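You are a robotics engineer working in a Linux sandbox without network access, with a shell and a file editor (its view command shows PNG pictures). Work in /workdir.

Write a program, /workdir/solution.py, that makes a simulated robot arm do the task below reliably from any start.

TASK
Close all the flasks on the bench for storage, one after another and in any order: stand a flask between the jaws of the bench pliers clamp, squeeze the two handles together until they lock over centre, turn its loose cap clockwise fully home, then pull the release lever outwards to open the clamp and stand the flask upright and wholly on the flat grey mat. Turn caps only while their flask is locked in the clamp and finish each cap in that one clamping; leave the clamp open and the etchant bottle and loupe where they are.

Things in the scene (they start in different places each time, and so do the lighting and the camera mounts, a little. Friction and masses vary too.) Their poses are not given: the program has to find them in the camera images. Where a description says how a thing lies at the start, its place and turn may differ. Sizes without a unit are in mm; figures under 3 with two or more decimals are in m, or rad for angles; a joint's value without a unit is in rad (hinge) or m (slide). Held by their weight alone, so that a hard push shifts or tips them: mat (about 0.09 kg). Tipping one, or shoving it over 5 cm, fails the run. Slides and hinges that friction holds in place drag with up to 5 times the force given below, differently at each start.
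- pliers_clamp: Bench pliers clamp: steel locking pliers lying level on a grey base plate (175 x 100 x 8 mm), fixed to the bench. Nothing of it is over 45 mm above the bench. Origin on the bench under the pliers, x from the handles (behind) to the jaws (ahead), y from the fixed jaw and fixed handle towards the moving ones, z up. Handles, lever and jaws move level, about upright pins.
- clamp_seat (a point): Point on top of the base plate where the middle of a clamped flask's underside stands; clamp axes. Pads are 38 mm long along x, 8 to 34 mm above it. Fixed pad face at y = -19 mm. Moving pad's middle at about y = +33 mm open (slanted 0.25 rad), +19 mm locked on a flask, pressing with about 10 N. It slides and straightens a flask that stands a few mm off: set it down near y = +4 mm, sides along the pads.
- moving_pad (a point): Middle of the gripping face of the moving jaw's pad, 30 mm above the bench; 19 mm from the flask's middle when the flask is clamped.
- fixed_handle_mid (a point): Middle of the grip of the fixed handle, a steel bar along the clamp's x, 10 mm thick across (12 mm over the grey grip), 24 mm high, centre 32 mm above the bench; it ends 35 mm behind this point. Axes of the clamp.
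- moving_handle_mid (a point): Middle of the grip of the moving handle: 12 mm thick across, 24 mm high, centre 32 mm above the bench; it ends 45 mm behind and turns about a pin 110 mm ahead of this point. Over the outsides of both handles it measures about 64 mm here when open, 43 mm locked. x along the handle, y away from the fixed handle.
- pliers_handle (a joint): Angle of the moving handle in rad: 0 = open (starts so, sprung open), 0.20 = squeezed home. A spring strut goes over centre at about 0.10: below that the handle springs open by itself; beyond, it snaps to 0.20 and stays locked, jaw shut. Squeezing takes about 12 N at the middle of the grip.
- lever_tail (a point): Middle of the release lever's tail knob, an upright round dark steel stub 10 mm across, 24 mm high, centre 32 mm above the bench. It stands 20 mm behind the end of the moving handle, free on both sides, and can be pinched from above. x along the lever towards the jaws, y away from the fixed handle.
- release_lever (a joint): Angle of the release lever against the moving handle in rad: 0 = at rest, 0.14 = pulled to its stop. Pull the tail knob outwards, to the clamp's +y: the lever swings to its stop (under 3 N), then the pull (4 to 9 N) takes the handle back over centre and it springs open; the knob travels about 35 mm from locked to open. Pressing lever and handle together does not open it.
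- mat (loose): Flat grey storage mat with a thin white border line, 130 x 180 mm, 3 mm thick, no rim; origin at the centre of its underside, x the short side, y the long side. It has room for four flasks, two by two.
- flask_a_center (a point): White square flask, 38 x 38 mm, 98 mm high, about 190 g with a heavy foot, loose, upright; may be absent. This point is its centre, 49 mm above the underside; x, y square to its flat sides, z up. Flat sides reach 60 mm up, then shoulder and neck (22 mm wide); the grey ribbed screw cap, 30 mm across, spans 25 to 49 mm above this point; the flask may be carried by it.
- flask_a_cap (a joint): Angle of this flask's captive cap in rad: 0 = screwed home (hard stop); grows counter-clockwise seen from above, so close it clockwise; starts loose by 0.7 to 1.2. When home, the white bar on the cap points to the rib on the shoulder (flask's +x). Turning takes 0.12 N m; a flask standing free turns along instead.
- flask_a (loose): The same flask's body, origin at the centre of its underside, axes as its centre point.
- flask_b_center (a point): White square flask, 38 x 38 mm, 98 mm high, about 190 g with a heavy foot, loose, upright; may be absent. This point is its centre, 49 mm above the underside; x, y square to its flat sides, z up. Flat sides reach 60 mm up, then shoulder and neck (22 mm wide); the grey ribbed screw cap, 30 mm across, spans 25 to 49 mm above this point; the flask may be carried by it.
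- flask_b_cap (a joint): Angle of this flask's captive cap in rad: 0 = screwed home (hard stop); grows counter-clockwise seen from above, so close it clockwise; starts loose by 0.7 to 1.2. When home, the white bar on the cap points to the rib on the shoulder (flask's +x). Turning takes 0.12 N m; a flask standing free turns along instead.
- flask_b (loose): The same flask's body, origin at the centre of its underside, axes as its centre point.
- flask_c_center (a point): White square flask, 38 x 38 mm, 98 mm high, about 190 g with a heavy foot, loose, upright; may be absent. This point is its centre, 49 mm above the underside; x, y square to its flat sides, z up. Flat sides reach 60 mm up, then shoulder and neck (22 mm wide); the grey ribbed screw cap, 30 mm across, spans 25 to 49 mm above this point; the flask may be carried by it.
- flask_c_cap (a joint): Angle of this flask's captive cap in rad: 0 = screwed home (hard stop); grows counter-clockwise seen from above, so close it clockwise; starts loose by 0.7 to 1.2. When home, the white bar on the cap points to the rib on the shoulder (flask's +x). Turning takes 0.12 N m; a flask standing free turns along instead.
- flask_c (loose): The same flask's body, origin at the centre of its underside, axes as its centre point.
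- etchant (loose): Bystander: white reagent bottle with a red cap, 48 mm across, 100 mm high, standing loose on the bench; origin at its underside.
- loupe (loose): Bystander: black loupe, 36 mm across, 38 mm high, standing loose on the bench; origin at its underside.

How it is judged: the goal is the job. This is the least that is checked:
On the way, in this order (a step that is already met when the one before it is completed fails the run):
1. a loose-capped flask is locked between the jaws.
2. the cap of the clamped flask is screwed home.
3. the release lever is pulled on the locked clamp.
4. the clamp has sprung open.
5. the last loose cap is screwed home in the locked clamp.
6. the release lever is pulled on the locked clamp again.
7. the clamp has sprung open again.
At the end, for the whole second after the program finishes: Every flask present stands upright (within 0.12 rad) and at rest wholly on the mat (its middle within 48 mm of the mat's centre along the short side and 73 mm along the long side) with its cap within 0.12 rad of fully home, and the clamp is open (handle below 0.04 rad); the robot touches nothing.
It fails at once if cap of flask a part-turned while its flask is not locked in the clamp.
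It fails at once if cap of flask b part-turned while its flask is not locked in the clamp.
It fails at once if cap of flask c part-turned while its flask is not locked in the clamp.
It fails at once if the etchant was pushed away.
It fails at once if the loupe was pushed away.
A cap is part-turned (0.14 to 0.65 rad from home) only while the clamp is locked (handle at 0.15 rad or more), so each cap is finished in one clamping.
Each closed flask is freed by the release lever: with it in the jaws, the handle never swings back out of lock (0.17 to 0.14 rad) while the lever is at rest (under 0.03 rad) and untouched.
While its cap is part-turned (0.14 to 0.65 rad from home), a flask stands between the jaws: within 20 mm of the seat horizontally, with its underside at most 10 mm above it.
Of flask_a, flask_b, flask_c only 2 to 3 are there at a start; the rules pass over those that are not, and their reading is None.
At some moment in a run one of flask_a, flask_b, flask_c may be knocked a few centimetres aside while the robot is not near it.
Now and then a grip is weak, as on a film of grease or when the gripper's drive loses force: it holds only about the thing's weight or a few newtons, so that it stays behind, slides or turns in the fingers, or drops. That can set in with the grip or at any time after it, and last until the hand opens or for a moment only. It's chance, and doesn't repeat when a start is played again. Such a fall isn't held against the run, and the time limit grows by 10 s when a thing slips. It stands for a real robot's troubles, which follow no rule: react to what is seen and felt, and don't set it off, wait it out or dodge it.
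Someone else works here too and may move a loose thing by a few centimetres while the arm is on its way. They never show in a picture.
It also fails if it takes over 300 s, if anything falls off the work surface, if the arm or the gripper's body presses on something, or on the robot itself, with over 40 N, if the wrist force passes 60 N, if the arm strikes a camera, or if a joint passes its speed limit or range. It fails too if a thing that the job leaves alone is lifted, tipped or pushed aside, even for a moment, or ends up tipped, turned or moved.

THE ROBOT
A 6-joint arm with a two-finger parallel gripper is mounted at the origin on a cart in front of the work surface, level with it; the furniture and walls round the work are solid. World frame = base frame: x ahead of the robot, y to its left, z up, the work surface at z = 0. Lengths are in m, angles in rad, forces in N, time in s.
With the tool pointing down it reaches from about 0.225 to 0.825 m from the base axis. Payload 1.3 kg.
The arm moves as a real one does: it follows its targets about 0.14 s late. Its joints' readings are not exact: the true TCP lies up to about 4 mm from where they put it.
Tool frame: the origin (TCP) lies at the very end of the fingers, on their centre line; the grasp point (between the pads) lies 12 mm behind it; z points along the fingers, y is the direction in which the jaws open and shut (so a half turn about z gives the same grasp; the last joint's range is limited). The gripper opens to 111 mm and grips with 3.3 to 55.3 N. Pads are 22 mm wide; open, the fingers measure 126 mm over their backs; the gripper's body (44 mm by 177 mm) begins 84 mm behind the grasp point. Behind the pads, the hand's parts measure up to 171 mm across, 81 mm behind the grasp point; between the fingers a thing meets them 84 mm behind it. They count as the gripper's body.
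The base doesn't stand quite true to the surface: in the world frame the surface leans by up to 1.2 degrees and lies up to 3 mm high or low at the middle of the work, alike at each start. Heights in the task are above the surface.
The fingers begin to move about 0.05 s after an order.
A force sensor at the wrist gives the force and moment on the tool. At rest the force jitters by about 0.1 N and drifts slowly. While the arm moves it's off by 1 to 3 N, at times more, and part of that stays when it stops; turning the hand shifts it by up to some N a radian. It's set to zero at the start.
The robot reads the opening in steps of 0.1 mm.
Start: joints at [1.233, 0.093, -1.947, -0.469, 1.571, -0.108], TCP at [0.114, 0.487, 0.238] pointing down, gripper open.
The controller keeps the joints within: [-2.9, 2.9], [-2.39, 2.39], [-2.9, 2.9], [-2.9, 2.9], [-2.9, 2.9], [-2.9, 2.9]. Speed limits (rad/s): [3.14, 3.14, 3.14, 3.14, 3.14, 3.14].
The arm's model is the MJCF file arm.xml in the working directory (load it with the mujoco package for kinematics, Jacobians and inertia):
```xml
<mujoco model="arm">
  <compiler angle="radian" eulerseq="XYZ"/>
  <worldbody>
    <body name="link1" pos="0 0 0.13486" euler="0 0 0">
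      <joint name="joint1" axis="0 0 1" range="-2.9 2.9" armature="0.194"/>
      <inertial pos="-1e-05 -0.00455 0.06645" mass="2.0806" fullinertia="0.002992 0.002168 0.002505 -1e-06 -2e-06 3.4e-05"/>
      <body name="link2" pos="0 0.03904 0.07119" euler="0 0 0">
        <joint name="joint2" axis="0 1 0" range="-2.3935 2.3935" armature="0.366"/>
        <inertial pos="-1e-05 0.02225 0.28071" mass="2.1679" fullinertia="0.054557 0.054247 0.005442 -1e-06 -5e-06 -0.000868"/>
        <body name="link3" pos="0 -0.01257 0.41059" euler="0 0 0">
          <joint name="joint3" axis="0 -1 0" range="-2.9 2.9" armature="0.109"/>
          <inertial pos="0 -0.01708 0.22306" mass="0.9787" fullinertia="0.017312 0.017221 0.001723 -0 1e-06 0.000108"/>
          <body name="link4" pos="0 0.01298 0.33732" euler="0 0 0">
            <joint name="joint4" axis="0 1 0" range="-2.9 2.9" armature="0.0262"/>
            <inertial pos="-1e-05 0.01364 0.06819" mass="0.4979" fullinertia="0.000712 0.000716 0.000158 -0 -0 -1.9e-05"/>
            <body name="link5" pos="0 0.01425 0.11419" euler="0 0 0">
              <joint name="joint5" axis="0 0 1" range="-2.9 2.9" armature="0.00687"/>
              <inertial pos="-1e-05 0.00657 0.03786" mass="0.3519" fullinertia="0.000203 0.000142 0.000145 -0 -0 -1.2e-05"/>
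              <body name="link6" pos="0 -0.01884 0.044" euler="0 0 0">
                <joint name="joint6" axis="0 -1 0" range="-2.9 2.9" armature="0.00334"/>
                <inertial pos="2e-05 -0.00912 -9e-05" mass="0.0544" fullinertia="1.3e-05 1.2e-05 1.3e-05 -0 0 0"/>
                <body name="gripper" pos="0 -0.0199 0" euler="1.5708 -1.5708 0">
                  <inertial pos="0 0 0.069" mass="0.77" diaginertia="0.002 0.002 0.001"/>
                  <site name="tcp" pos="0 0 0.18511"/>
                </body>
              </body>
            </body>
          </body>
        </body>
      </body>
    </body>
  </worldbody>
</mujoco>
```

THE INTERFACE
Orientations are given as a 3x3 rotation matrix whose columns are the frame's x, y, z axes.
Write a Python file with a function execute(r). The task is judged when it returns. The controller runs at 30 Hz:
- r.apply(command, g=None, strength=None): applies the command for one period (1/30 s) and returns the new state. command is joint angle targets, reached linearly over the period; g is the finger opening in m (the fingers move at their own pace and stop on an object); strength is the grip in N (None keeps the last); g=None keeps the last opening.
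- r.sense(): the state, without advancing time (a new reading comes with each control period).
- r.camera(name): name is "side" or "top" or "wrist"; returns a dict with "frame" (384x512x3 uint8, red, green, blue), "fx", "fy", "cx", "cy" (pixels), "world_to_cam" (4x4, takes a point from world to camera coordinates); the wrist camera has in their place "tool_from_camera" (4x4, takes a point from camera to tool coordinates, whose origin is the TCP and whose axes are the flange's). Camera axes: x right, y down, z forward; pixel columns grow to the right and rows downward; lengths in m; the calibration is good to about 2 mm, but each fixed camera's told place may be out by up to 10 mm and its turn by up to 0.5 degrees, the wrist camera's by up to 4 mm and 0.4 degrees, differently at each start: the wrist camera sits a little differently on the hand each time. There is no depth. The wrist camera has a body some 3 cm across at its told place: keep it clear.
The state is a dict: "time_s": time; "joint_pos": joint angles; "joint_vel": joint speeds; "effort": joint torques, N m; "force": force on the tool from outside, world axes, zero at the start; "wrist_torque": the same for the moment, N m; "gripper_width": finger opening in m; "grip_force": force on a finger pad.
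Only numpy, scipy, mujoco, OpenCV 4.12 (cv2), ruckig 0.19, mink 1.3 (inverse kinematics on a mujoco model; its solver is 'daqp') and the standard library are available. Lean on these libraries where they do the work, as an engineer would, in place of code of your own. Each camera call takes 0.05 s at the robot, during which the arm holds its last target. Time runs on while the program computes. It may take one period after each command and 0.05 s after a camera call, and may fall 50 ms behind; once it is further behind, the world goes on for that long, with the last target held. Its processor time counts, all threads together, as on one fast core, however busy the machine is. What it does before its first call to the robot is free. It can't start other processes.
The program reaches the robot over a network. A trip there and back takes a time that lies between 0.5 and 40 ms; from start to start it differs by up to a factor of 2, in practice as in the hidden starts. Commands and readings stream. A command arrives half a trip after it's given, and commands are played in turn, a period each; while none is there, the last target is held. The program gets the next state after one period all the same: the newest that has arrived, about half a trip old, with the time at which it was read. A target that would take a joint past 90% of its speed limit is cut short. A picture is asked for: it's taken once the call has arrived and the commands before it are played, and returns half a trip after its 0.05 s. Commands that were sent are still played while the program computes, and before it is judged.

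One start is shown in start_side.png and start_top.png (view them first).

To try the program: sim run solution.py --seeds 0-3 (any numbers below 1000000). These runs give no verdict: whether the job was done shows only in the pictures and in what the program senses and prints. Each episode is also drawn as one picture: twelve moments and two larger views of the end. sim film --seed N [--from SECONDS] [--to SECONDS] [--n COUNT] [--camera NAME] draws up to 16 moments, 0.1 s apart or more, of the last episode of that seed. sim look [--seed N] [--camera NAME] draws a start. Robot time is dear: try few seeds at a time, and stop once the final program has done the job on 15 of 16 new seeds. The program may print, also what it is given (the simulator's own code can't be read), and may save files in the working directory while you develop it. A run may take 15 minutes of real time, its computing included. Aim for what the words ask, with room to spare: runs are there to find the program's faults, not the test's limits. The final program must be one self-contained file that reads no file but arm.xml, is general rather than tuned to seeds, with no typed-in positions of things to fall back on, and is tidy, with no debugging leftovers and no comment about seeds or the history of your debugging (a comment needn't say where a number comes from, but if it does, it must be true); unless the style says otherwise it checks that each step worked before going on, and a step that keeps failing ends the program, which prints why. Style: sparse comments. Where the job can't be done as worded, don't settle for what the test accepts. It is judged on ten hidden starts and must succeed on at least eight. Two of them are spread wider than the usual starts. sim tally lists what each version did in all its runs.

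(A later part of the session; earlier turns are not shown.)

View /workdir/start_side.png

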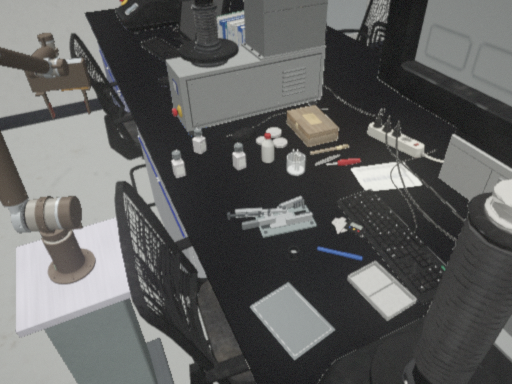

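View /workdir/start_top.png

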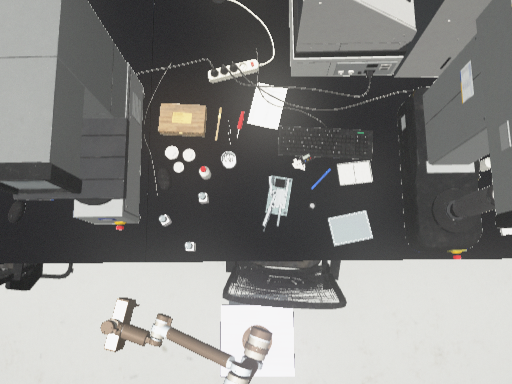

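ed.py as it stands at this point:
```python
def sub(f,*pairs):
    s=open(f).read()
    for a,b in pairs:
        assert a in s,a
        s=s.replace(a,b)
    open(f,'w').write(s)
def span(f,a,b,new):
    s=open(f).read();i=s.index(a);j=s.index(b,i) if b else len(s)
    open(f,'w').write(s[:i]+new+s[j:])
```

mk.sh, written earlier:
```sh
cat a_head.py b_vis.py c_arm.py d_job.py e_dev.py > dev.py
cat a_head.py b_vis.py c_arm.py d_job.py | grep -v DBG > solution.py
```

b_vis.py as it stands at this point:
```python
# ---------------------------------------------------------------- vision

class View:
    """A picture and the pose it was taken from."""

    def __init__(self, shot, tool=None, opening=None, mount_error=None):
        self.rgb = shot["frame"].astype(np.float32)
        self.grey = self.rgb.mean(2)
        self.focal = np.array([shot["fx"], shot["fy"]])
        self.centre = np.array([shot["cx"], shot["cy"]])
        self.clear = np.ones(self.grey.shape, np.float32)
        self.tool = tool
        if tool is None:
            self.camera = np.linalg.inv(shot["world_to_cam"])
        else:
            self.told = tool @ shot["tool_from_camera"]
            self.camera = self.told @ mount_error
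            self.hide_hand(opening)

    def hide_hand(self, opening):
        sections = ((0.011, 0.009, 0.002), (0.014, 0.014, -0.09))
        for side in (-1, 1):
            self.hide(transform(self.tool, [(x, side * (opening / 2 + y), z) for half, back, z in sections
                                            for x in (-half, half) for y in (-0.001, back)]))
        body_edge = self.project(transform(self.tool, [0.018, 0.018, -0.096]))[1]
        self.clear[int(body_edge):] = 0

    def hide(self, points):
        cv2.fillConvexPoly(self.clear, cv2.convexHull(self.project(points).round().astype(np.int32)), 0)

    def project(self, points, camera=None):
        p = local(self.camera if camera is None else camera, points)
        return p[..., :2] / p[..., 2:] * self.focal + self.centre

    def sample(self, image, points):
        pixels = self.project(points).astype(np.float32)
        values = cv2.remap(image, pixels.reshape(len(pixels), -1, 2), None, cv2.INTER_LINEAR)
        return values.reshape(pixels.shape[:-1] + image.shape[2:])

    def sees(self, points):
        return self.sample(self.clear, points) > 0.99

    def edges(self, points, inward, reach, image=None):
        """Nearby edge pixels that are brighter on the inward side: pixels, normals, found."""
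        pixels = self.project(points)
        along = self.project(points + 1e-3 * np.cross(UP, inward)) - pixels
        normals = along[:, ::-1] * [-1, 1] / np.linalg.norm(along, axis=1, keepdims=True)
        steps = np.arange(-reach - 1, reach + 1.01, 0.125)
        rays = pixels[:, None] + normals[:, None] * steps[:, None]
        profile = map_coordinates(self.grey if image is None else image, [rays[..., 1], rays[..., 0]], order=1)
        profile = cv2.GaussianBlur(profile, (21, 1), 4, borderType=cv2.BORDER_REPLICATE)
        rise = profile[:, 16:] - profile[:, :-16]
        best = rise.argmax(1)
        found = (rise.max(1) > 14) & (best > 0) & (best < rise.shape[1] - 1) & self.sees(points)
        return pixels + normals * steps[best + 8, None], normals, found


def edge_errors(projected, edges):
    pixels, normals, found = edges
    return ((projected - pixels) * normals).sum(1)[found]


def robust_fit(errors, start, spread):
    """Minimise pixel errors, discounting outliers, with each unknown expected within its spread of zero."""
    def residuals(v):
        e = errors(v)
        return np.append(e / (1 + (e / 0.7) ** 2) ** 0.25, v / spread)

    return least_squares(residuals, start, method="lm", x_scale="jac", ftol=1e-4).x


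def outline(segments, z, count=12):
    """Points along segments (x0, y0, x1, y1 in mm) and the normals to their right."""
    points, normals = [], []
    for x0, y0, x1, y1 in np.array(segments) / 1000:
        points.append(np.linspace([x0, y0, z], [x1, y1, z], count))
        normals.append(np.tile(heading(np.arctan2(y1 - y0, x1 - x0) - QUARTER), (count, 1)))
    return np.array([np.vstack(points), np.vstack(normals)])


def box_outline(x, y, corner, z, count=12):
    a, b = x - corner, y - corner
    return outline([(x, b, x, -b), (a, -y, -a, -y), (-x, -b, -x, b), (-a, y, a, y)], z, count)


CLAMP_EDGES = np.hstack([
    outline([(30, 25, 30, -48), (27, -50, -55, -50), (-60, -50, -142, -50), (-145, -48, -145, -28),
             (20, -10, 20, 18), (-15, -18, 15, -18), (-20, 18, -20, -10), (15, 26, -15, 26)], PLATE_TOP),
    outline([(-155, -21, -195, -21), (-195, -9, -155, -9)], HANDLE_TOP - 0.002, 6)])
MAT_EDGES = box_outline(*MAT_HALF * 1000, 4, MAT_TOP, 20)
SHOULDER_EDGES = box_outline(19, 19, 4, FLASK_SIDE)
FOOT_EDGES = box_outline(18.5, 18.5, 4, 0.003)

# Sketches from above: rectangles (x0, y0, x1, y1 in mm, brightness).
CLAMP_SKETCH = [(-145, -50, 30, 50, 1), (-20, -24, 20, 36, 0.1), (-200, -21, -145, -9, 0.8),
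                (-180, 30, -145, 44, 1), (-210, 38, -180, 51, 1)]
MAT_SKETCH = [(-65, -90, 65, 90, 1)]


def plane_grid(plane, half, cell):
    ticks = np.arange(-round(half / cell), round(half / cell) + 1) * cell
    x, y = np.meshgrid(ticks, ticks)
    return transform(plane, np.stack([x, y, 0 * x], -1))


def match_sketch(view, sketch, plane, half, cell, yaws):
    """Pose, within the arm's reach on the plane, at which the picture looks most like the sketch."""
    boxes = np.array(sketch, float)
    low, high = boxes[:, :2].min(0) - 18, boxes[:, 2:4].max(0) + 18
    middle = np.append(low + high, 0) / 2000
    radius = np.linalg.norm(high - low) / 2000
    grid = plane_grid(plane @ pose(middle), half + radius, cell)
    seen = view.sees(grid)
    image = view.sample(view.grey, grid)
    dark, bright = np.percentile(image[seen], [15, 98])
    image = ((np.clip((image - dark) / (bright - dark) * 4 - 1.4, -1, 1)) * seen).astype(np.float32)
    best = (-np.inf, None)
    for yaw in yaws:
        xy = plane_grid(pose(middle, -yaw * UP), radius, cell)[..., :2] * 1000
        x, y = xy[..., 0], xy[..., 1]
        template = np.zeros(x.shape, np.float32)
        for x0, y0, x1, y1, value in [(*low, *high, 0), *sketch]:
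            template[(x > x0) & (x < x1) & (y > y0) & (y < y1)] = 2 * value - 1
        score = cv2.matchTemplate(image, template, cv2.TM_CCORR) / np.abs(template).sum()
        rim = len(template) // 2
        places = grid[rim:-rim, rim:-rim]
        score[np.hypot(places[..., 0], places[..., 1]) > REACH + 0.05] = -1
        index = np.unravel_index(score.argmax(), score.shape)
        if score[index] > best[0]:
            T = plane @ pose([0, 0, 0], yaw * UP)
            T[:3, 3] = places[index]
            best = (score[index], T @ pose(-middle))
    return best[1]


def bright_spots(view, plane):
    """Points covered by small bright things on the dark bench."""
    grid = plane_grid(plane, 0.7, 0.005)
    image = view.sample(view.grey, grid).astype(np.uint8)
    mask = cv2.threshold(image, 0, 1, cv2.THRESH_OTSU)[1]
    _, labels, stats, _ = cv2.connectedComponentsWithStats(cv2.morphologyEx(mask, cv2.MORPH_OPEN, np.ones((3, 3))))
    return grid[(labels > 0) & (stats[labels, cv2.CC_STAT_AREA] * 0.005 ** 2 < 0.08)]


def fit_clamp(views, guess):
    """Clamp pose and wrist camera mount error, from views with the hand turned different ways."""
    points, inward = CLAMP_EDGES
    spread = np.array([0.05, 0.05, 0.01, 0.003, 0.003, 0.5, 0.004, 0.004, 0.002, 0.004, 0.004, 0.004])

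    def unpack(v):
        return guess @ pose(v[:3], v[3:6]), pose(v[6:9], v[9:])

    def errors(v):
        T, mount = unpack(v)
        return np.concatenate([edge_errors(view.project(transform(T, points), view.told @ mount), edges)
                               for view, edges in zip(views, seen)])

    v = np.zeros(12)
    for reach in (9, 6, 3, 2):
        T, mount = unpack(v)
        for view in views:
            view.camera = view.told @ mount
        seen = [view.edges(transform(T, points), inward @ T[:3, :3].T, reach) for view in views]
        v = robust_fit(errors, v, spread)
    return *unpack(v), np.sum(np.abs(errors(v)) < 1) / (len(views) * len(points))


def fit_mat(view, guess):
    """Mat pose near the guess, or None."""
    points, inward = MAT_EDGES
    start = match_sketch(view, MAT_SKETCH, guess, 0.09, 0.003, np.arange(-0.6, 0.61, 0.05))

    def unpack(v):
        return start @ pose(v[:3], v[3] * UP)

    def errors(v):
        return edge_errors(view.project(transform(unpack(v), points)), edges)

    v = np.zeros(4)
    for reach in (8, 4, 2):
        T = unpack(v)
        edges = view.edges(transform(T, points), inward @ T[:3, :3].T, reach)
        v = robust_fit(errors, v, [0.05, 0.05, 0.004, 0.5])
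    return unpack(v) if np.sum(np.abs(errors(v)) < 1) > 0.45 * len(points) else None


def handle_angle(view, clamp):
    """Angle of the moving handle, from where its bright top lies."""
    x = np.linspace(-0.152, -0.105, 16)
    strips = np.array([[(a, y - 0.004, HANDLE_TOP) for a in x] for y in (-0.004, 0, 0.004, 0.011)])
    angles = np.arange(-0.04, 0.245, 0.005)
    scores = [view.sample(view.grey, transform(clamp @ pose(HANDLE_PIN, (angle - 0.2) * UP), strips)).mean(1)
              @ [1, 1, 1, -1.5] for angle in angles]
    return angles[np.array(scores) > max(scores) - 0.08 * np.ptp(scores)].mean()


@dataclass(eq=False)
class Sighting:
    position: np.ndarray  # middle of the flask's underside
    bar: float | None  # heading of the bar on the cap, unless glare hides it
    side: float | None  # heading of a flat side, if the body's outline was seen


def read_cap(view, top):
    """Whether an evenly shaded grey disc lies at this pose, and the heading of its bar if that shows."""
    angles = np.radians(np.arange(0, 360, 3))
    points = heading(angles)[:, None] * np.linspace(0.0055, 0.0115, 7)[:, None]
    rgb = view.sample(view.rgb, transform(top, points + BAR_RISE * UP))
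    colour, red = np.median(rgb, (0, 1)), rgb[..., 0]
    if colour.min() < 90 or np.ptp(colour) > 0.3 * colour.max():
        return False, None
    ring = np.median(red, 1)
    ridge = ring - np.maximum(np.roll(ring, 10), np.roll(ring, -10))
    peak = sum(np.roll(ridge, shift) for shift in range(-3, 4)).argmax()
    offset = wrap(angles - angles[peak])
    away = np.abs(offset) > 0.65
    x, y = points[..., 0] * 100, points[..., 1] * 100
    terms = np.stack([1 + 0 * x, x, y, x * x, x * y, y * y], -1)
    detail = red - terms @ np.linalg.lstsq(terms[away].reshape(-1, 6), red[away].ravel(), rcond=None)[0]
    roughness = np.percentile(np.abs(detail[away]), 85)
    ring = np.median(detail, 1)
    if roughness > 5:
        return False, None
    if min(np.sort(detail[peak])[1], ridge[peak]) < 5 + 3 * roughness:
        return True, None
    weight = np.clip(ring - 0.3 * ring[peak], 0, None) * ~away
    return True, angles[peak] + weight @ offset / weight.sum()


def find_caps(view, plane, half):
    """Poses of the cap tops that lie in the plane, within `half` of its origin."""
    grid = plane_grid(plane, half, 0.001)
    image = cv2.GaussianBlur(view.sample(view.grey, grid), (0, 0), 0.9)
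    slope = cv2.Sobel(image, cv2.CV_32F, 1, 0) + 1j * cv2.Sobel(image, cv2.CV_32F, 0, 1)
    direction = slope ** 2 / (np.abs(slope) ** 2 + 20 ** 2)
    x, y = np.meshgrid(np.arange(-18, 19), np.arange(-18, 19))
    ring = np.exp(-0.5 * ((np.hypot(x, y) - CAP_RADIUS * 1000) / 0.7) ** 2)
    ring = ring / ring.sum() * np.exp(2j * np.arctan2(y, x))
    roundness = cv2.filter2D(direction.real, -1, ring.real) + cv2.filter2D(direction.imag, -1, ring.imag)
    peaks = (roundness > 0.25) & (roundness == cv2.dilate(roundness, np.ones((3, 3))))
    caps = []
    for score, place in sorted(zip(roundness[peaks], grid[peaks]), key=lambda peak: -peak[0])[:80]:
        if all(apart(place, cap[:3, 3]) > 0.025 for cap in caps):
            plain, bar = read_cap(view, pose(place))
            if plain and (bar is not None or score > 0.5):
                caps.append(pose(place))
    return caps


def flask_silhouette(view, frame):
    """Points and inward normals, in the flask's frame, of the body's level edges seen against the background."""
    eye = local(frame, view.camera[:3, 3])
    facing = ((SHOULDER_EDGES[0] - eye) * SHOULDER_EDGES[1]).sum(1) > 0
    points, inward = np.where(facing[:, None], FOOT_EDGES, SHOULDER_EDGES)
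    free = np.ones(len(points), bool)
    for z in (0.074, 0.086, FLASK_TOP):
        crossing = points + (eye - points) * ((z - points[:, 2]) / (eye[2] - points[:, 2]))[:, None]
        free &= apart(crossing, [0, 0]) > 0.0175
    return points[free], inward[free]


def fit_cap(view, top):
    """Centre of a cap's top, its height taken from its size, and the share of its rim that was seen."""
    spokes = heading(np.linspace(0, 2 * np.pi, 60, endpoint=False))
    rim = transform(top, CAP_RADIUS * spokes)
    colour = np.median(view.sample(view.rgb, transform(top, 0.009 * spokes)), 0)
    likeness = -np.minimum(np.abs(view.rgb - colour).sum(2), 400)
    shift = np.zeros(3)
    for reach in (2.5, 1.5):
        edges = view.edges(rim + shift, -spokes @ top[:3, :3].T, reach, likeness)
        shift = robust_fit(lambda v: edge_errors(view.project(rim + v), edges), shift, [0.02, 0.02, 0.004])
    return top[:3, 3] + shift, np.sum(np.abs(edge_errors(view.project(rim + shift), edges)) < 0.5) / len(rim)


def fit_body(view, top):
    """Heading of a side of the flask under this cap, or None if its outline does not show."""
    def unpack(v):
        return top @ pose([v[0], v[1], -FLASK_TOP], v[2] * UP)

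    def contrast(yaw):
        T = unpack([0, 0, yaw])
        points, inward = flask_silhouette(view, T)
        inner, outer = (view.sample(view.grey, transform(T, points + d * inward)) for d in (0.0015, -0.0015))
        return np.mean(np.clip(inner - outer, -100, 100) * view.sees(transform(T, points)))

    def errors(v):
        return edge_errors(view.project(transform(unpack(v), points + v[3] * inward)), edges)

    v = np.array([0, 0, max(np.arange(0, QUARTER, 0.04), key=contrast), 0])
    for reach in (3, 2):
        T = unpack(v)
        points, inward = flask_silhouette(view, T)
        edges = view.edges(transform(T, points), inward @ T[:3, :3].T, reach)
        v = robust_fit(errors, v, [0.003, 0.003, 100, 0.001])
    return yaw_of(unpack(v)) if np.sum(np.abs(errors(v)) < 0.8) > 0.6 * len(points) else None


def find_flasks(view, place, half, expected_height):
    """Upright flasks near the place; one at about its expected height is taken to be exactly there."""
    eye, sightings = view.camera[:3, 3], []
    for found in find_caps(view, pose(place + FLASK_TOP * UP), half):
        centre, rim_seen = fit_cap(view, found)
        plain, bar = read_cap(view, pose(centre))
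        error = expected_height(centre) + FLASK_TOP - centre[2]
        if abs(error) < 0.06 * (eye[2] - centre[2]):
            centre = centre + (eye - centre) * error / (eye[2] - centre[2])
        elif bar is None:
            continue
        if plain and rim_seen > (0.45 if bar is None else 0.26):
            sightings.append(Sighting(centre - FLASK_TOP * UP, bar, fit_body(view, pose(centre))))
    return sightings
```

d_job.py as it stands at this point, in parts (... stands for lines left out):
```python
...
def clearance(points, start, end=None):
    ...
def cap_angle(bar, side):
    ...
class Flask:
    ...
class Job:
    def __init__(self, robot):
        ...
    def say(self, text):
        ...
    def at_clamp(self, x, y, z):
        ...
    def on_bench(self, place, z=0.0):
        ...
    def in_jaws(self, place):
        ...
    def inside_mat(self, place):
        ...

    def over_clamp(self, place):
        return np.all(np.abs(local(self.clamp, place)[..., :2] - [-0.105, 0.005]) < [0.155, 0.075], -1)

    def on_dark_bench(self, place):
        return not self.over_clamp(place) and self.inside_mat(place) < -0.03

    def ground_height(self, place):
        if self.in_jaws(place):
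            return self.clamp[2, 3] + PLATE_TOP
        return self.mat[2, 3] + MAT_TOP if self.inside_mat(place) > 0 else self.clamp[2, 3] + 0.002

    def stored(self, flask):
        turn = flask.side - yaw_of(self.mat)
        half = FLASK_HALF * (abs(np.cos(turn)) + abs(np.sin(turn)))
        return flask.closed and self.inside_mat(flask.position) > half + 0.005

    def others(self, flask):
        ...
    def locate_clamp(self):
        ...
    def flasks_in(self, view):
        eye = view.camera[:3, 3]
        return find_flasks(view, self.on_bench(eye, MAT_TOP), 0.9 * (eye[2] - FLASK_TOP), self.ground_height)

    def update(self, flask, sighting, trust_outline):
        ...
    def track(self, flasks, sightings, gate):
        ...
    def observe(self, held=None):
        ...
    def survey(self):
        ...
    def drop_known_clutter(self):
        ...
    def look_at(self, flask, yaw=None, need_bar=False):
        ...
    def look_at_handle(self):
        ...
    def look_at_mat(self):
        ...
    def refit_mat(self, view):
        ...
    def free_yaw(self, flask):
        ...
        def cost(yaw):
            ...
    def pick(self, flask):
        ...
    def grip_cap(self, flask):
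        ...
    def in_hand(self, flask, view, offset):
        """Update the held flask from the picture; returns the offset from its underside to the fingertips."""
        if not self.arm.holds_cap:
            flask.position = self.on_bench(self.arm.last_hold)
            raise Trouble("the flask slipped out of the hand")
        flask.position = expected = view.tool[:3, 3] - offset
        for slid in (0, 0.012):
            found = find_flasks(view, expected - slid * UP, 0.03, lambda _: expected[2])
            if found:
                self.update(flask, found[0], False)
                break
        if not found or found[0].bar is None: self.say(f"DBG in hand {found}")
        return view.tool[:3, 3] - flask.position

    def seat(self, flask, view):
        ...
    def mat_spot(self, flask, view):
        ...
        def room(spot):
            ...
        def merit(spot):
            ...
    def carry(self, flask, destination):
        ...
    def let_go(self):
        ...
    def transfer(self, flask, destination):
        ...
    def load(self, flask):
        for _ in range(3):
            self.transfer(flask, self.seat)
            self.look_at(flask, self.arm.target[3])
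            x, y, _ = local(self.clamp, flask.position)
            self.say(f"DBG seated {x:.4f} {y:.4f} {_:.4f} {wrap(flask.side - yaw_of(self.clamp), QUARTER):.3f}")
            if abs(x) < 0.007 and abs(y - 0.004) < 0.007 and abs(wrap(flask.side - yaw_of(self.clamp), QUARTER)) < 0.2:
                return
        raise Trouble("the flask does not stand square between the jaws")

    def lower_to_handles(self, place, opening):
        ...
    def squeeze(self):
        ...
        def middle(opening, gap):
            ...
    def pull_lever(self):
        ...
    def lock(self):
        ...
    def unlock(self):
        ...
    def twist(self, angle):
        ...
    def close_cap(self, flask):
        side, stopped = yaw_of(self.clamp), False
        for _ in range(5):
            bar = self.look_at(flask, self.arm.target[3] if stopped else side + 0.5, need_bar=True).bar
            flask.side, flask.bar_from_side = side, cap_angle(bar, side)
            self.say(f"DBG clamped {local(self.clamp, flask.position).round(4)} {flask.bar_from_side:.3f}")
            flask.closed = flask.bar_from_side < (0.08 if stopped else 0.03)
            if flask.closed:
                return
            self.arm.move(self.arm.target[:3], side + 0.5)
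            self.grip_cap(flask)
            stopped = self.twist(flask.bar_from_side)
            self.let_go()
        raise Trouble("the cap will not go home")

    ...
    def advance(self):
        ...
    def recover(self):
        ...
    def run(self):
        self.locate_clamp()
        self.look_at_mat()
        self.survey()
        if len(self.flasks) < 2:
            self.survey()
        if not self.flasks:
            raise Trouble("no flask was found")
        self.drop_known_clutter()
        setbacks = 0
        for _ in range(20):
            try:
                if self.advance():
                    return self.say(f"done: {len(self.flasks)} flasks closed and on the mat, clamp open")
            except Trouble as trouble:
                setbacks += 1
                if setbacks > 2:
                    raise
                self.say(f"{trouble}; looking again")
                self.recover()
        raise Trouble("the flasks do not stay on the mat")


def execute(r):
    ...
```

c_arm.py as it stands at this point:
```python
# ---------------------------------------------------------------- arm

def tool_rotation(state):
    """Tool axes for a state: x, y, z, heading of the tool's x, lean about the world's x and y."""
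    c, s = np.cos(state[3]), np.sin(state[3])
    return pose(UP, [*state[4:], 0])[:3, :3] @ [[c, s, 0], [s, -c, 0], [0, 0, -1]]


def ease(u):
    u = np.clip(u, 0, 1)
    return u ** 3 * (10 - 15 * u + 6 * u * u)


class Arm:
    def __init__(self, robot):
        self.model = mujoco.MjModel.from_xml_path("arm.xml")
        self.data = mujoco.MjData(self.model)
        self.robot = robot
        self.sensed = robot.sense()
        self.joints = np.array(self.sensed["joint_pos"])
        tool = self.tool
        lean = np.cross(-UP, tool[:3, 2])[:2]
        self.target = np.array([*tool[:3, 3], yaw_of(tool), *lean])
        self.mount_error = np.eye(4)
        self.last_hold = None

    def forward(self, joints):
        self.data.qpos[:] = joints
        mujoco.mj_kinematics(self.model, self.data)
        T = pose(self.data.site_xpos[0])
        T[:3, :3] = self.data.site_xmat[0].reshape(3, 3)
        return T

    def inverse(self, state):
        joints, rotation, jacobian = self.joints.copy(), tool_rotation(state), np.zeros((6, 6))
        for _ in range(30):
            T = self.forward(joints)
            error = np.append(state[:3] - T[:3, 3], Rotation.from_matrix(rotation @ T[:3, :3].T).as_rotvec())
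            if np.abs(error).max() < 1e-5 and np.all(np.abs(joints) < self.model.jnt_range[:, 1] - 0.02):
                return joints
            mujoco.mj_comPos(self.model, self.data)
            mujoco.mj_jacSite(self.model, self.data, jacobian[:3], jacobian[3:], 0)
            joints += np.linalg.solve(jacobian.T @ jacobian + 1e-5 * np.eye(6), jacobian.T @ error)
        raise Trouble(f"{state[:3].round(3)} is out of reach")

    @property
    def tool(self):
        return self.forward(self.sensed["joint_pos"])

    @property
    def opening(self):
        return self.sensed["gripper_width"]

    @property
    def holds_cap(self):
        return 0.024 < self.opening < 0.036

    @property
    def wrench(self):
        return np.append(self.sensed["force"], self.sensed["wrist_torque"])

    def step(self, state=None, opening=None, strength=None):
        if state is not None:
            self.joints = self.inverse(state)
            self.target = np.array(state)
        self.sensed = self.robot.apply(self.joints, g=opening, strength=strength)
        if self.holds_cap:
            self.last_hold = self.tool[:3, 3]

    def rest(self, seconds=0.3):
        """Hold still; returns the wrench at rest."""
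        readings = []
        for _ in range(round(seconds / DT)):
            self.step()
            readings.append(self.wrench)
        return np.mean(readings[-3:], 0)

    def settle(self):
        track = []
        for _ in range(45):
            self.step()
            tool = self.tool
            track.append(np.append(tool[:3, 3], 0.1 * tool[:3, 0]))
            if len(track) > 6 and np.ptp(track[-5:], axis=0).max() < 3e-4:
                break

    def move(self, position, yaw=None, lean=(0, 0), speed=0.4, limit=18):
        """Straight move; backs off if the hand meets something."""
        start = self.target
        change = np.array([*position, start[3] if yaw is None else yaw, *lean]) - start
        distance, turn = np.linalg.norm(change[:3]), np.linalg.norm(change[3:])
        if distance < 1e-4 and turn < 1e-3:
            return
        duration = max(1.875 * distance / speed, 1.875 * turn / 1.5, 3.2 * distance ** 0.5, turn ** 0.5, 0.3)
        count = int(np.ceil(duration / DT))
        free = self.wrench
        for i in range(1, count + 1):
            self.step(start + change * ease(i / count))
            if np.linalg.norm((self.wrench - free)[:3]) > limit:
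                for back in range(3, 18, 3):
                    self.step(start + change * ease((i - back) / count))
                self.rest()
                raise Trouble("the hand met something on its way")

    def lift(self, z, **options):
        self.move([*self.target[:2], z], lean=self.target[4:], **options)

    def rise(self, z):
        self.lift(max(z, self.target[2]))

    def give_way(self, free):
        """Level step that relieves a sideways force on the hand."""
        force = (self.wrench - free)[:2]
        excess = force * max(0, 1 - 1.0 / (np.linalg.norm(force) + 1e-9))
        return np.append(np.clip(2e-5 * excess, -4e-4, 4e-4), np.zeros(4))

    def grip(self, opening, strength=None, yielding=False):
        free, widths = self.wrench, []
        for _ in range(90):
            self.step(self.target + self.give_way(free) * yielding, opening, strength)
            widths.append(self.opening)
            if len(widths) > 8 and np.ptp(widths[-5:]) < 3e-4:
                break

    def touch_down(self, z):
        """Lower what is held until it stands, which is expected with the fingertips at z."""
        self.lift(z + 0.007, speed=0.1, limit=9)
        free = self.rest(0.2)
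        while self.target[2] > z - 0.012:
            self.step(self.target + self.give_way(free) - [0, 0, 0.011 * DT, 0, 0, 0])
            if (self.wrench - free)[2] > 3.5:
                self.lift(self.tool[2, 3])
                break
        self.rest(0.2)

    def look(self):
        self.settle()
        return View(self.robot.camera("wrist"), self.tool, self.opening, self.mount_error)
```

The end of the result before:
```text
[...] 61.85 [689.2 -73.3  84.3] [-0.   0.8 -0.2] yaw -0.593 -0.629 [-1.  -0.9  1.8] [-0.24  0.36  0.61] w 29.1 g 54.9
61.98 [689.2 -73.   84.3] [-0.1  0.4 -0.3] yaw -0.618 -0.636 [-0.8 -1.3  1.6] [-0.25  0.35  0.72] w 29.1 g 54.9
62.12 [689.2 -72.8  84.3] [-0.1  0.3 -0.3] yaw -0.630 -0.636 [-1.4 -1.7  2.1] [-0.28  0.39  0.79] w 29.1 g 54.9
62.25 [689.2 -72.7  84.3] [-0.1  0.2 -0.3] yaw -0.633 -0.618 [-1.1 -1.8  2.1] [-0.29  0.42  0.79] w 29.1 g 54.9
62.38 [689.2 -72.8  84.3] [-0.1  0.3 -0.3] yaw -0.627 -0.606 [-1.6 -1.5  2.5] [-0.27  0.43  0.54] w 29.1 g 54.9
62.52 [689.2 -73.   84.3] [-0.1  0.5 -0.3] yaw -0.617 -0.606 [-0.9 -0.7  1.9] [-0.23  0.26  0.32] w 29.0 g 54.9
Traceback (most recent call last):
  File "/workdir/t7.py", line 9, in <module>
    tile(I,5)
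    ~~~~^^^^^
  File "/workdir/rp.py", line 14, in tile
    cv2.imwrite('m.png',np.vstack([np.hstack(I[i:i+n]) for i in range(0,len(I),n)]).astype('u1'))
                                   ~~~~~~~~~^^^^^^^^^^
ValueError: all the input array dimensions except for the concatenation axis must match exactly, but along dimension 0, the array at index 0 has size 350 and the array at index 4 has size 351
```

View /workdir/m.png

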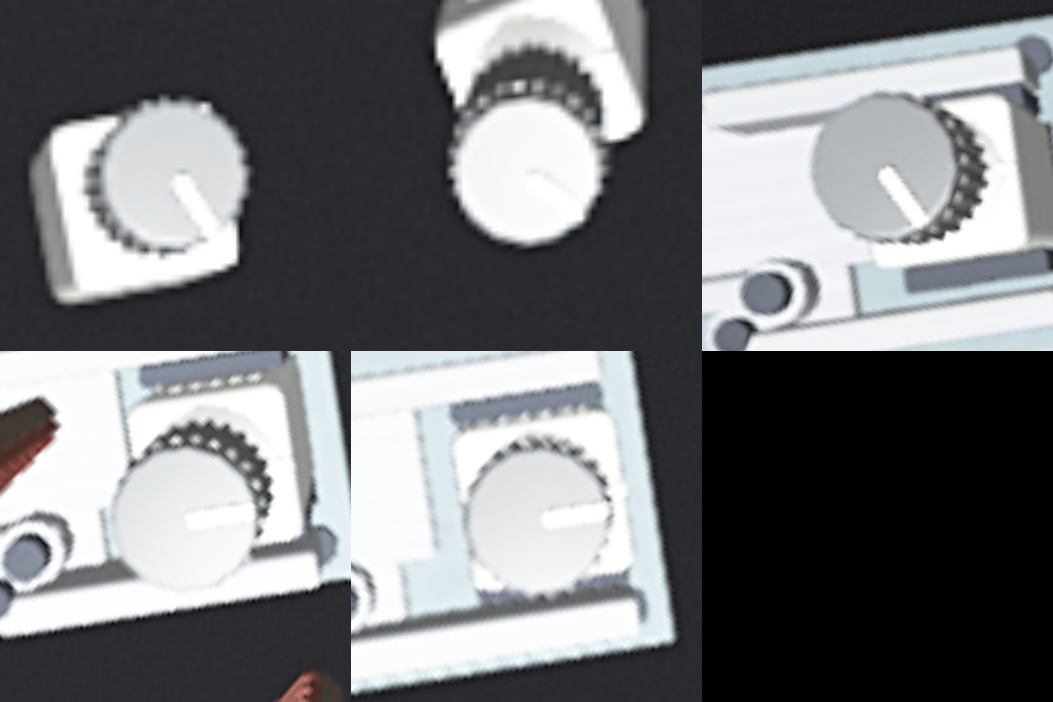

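```bash
cd /workdir; python - <<'E'
from ed import *
sub('b_vis.py',("def find_flasks(view, place, half, expected_height):","def find_flasks(view, place, half, ground):"),
('''Upright flasks near the place; one at about its expected height is taken to be exactly there.''','''Upright flasks near the place; ground(point) gives an underside's expected height and its weight.'''),
("        error = expected_height(centre) + FLASK_TOP - centre[2]\n","        height, weight = ground(centre)\n        error = height + FLASK_TOP - centre[2]\n"),
("(eye - centre) * error /","(eye - centre) * weight * error /"))
span('d_job.py',"    def ground_height","    def stored",'''    def ground(self, place):
        if self.in_jaws(place):
            return self.clamp[2, 3] + PLATE_TOP, 1.0
        if self.inside_mat(place) > 0:
            return self.mat[2, 3] + MAT_TOP, 1.0
        return self.clamp[2, 3] + 0.002, 0.3

''')
sub('d_job.py',("self.ground_height","self.ground"),("lambda _: expected[2]","lambda _: (expected[2], 1.0)"),
("0.08 if stopped else 0.03","0.1 if stopped else 0.02"),("            if flask.closed:\n                return","            if flask.closed:\n                flask.bar_from_side = 0.0\n                return"),
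("abs(x) < 0.007","abs(x) < 0.009"),("setbacks > 2","setbacks > 4"))
sub('c_arm.py',("> 3.5:","> 3.0:"),("self.lift(self.tool[2, 3])","self.lift(self.tool[2, 3] + 0.001)"))
E
sh mk.sh; sim run dev.py --seeds 10-17 > r1.txt; grep -vE "DBG (squeezed|handle|pick|clamp |placed|in hand \[S)|drawn" r1.txt
```

```text
seed 10: ran (204.02 s, 0.62 s of it while the program computed)
  peaks (forces smoothed over 0.04 s; joint_speed as a share of its limit): {'wrist_N': 11.41, 'joint_speed': 0.67}; upsets: ['flask_b knocked at 17.9 s']
  printed:
     15.2 s: DBG mat [ 0.5678 -0.3106 -0.0044] []
     30.0 s: DBG survey [([0.592, 0.245, -0.002], 0.91, 3), ([0.406, 0.167, -0.002], 1.21, 3), ([0.629, 0.391, 0.0], 0.84, 2)] of 8
     44.7 s: DBG seated 0.0022 0.0045 0.0080 -0.005
     55.1 s: DBG clamped [ 0.002  -0.0021  0.008 ] 0.977
     59.8 s: DBG twist 0.977 1.060 drag 0.27 [-0.67 -0.23  1.26 -0.12  0.34  0.65]
     62.2 s: DBG clamped [ 0.0023 -0.0022  0.008 ] -0.015
    102.5 s: DBG seated 0.0015 0.0038 0.0080 -0.014
    113.4 s: DBG clamped [ 0.0016 -0.002   0.008 ] 1.141
    118.7 s: DBG twist 1.141 1.293 drag 0.56 [-0.76  0.84  3.77 -0.06  0.5   0.88]
    121.1 s: DBG clamped [ 0.0022 -0.0022  0.008 ] -0.036
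    160.5 s: DBG seated 0.0014 0.0025 0.0080 -0.027
    170.9 s: DBG clamped [ 0.0017 -0.0021  0.008 ] 0.808
    175.6 s: DBG twist 0.808 0.933 drag 0.37 [ 0.04  0.42  0.8  -0.04  0.23  0.7 ]
    177.7 s: DBG clamped [ 0.0021 -0.0023  0.008 ] -0.035
    202.3 s: DBG mat [ 0.5678 -0.3106 -0.0046] [0.0417, 0.0442, 0.0313]
    202.3 s: done: 3 flasks closed and on the mat, clamp open
    rec 42268
seed 11: ran (205.54 s, 0.57 s of it while the program computed)
  peaks (forces smoothed over 0.04 s; joint_speed as a share of its limit): {'wrist_N': 12.15, 'joint_speed': 0.57}; upsets: ['flask_c knocked at 25.6 s']
  printed:
     16.1 s: DBG mat [ 0.5253 -0.3208 -0.0038] []
     30.9 s: DBG survey [([0.422, 0.305, -0.002], 1.09, 1), ([0.506, 0.227, -0.003], 1.01, 4), ([0.505, 0.309, -0.002], 0.93, 3)] of 8
     45.4 s: DBG seated 0.0006 0.0026 0.0080 -0.007
     56.1 s: DBG clamped [ 0.0011 -0.0006  0.008 ] 1.007
     60.5 s: DBG twist 1.007 1.060 drag 0.12 [-1.52 -0.61  1.37 -0.25  0.52  0.6 ]
     62.6 s: DBG clamped [ 0.0021 -0.001   0.008 ] -0.017
     92.2 s: DBG in hand []
    102.0 s: DBG seated 0.0012 0.0012 0.0080 -0.016
    113.1 s: DBG clamped [ 0.0021 -0.0007  0.008 ] 0.916
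    117.5 s: DBG twist 0.916 1.007 drag 0.31 [-1.06 -0.7   1.28 -0.23  0.47  0.64]
    119.9 s: DBG clamped [ 0.0025 -0.0009  0.008 ] -0.003
    159.1 s: DBG seated 0.0016 0.0047 0.0080 -0.010
    169.9 s: DBG clamped [ 0.0019 -0.0006  0.008 ] 1.073
    174.8 s: DBG twist 1.073 1.160 drag 0.17 [-1.47 -0.13  2.13 -0.24  0.63  0.61]
    177.2 s: DBG clamped [ 0.0028 -0.0011  0.008 ] -0.017
    203.9 s: DBG mat [ 0.5253 -0.3208 -0.0037] [0.0293, 0.042, 0.0456]
    203.9 s: done: 3 flasks closed and on the mat, clamp open
    rec 72822
seed 12: ran (151.12 s, 0.33 s of it while the program computed)
  peaks (forces smoothed over 0.04 s; joint_speed as a share of its limit): {'wrist_N': 7.78, 'joint_speed': 0.66}; upsets: ['flask_a knocked at 16.7 s']
  printed:
     15.5 s: DBG mat [ 0.5725 -0.4199 -0.0005] []
     30.6 s: DBG survey [([0.644, 0.293, 0.003], 0.97, 2), ([0.48, 0.175, 0.004], 1.15, 3)] of 5
     45.5 s: DBG seated 0.0023 0.0042 0.0080 -0.039
     56.0 s: DBG clamped [ 0.0027 -0.0015  0.008 ] 1.123
     61.0 s: DBG twist 1.123 1.193 drag 0.21 [-0.85 -0.68  2.12 -0.34  0.55  0.61]
     63.4 s: DBG clamped [ 0.0032 -0.0017  0.008 ] -0.023
    105.2 s: DBG seated 0.0018 0.0044 0.0080 -0.028
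    115.5 s: DBG clamped [ 0.0019 -0.0015  0.008 ] 1.135
    120.8 s: DBG twist 1.135 1.267 drag 0.51 [-1.49  0.22  3.83 -0.35  0.58  0.87]
    123.2 s: DBG clamped [ 0.0024 -0.0019  0.008 ] -0.009
    149.5 s: DBG mat [ 0.5726 -0.4197 -0.0006] [0.0409, 0.0412]
    149.5 s: done: 2 flasks closed and on the mat, clamp open
    rec 31811
seed 13: ran (144.95 s, 0.23 s of it while the program computed)
  peaks (forces smoothed over 0.04 s; joint_speed as a share of its limit): {'wrist_N': 8.53, 'joint_speed': 0.69}; upsets: ['flask_a was moved 32 mm at 6.9 s', 'flask_a knocked at 53.3 s']
  printed:
     15.5 s: DBG mat [ 0.4664 -0.3719  0.001 ] []
     30.1 s: DBG survey [([0.604, 0.174, 0.002], 0.93, 3), ([0.52, 0.176, 0.002], 1.14, 3)] of 6
     44.9 s: DBG seated 0.0021 0.0046 0.0080 -0.017
     55.1 s: DBG clamped [ 0.0018 -0.0014  0.008 ] 0.919
     60.0 s: DBG twist 0.919 1.047 drag 0.35 [-0.68 -0.46  1.99 -0.16  0.37  0.66]
     62.1 s: DBG clamped [ 0.0025 -0.0013  0.008 ] -0.027
    101.0 s: DBG seated 0.0017 0.0034 0.0080 -0.031
    111.2 s: DBG clamped [ 0.0021 -0.0015  0.008 ] 1.168
    116.5 s: DBG twist 1.168 1.307 drag 0.53 [-1.8   0.13  4.58 -0.07  0.55  0.82]
    118.9 s: DBG clamped [ 0.0028 -0.0014  0.008 ] -0.028
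    143.4 s: DBG mat [ 0.4663 -0.372   0.0009] [0.043, 0.0404]
    143.4 s: done: 2 flasks closed and on the mat, clamp open
    rec 76171
seed 14: ran (200.37 s, 0.45 s of it while the program computed)
  peaks (forces smoothed over 0.04 s; joint_speed as a share of its limit): {'wrist_N': 6.36, 'joint_speed': 0.59}; upsets: ['flask_c knocked at 52.5 s']
  printed:
     15.6 s: DBG mat [ 0.4572 -0.4081 -0.0007] []
     30.6 s: DBG survey [([0.486, 0.18, -0.0], 0.95, 3), ([0.681, 0.158, -0.002], 1.1, 3), ([0.563, 0.367, 0.002], 0.7, 2)] of 8
     43.3 s: DBG seated 0.0015 0.0028 0.0080 0.000
     53.8 s: DBG clamped [ 0.0028 -0.0019  0.008 ] 1.208
     58.5 s: DBG twist 1.208 1.220 drag 0.39 [-0.36  0.21  2.99 -0.08  0.24  0.73]
     60.9 s: DBG clamped [ 0.0029 -0.0024  0.008 ] -0.015
    100.4 s: DBG seated 0.0025 0.0029 0.0080 0.014
    110.7 s: DBG clamped [ 0.0035 -0.0019  0.008 ] 0.837
    115.6 s: DBG twist 0.837 1.007 drag 0.47 [-0.47 -1.35  2.38 -0.24  0.2   0.79]
    118.0 s: DBG clamped [ 0.0031 -0.0025  0.008 ] 0.020
    157.1 s: DBG seated 0.0009 0.0040 0.0080 -0.020
    167.5 s: DBG clamped [ 0.002  -0.0018  0.008 ] 0.739
    171.9 s: DBG twist 0.739 0.820 drag 0.52 [-0.58  0.16  2.42 -0.03  0.19  0.83]
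    174.3 s: DBG clamped [ 0.0008 -0.0024  0.008 ] -0.006
    198.7 s: DBG mat [ 0.4573 -0.4081 -0.0008] [0.0443, 0.0414, 0.0311]
    198.7 s: done: 3 flasks closed and on the mat, clamp open
    rec 98422
seed 15: ran (148.25 s, 0.4 s of it while the program computed)
  peaks (forces smoothed over 0.04 s; joint_speed as a share of its limit): {'wrist_N': 8.65, 'joint_speed': 0.64}; upsets: ['flask_b knocked at 37.6 s']
  printed:
     15.1 s: DBG mat [ 0.5318 -0.3679  0.    ] []
     30.1 s: DBG survey [([0.506, 0.391, 0.004], 1.09, 3), ([0.439, 0.232, 0.006], 1.18, 4)] of 7
     45.2 s: DBG seated 0.0024 0.0041 0.0080 0.000
     55.6 s: DBG clamped [ 0.0032 -0.0015  0.008 ] 1.269
     60.4 s: DBG twist 1.269 1.273 drag 0.27 [-1.71 -1.19  3.59 -0.32  0.51  0.73]
     62.8 s: DBG clamped [ 0.0032 -0.0024  0.008 ] 0.013
    104.3 s: DBG seated 0.0009 0.0026 0.0080 0.005
    115.2 s: DBG clamped [ 0.0015 -0.0016  0.008 ] 1.135
    120.0 s: DBG twist 1.135 1.193 drag 0.46 [-1.   -1.41  2.9  -0.36  0.47  0.79]
    122.5 s: DBG clamped [ 0.0018 -0.0025  0.008 ] 0.004
    146.6 s: DBG mat [ 0.5319 -0.3678  0.    ] [0.0421, 0.0422]
    146.6 s: done: 2 flasks closed and on the mat, clamp open
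    rec 86335
seed 16: ran (199.19 s, 0.67 s of it while the program computed)
  peaks (forces smoothed over 0.04 s; joint_speed as a share of its limit): {'wrist_N': 6.77, 'joint_speed': 0.65}; upsets: ['flask_a was moved 20 mm at 2.2 s']
  printed:
     15.7 s: DBG mat [ 0.477  -0.2962  0.0012] []
     30.6 s: DBG survey [([0.558, 0.121, 0.002], 0.67, 3), ([0.597, 0.303, 0.002], 0.85, 2), ([0.481, 0.122, 0.003], 0.84, 4)] of 9
     45.8 s: DBG seated 0.0013 0.0025 0.0080 -0.050
     56.2 s: DBG clamped [ 0.0018 -0.0015  0.008 ] 0.870
     60.5 s: DBG twist 0.870 0.953 drag 0.32 [-0.78  0.22  1.11 -0.2   0.3   0.66]
     62.6 s: DBG clamped [ 0.002  -0.0022  0.008 ] -0.037
    101.1 s: DBG seated 0.0018 0.0039 0.0080 -0.042
    111.5 s: DBG clamped [ 0.0022 -0.0016  0.008 ] 0.877
    116.2 s: DBG twist 0.877 0.960 drag 0.24 [-1.09 -0.54  1.54 -0.24  0.27  0.59]
    118.3 s: DBG clamped [ 0.0024 -0.0021  0.008 ] -0.006
    156.5 s: DBG seated -0.0001 0.0032 0.0080 -0.013
    166.9 s: DBG clamped [ 0.0008 -0.0017  0.008 ] 0.885
    171.6 s: DBG twist 0.885 0.993 drag 0.46 [-0.69 -0.19  0.85 -0.16  0.29  0.79]
    173.7 s: DBG clamped [ 0.0006 -0.002   0.008 ] -0.011
    197.5 s: DBG mat [ 0.4772 -0.2961  0.0012] [0.0419, 0.0308, 0.0443]
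    197.5 s: done: 3 flasks closed and on the mat, clamp open
    rec 5000
seed 17: ran (204.5 s, 0.64 s of it while the program computed)
  peaks (forces smoothed over 0.04 s; joint_speed as a share of its limit): {'wrist_N': 7.1, 'joint_speed': 0.66}; upsets: ['flask_b knocked at 48.8 s']
  printed:
     15.5 s: DBG mat [ 0.4535 -0.2801  0.0031] []
     30.4 s: DBG survey [([0.421, 0.276, 0.003], 0.96, 1), ([0.512, 0.203, 0.004], 1.14, 4), ([0.545, 0.268, 0.001], 0.76, 4)] of 9
     47.6 s: DBG seated 0.0015 0.0026 0.0080 -0.007
     58.2 s: DBG clamped [-0.0076 -0.0011  0.008 ] 1.085
     63.6 s: DBG twist 1.085 1.267 drag 0.58 [-1.8   1.    5.12  0.12  0.71  0.86]
     66.0 s: DBG clamped [-0.0075 -0.0013  0.008 ] -0.028
    104.6 s: DBG seated -0.0000 0.0027 0.0080 -0.019
    115.6 s: DBG clamped [ 0.0005 -0.0011  0.008 ] 0.780
    119.8 s: DBG twist 0.780 0.867 drag 0.14 [-0.27 -0.83  0.77 -0.16  0.23  0.62]
    121.9 s: DBG clamped [ 0.0008 -0.0011  0.008 ] -0.018
    160.8 s: DBG seated 0.0015 0.0034 0.0080 -0.027
    171.9 s: DBG clamped [ 0.0017 -0.001   0.008 ] 0.901
    176.8 s: DBG twist 0.901 1.047 drag 0.59 [-1.47 -0.19  2.93 -0.11  0.51  0.82]
    179.2 s: DBG clamped [ 0.0023 -0.0013  0.008 ] -0.043
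    194.7 s: DBG no mat
    202.8 s: DBG mat [ 0.4536 -0.28    0.0031] [0.0307, 0.0416, 0.045]
    202.8 s: done: 3 flasks closed and on the mat, clamp open
    rec 60494
8 run
```

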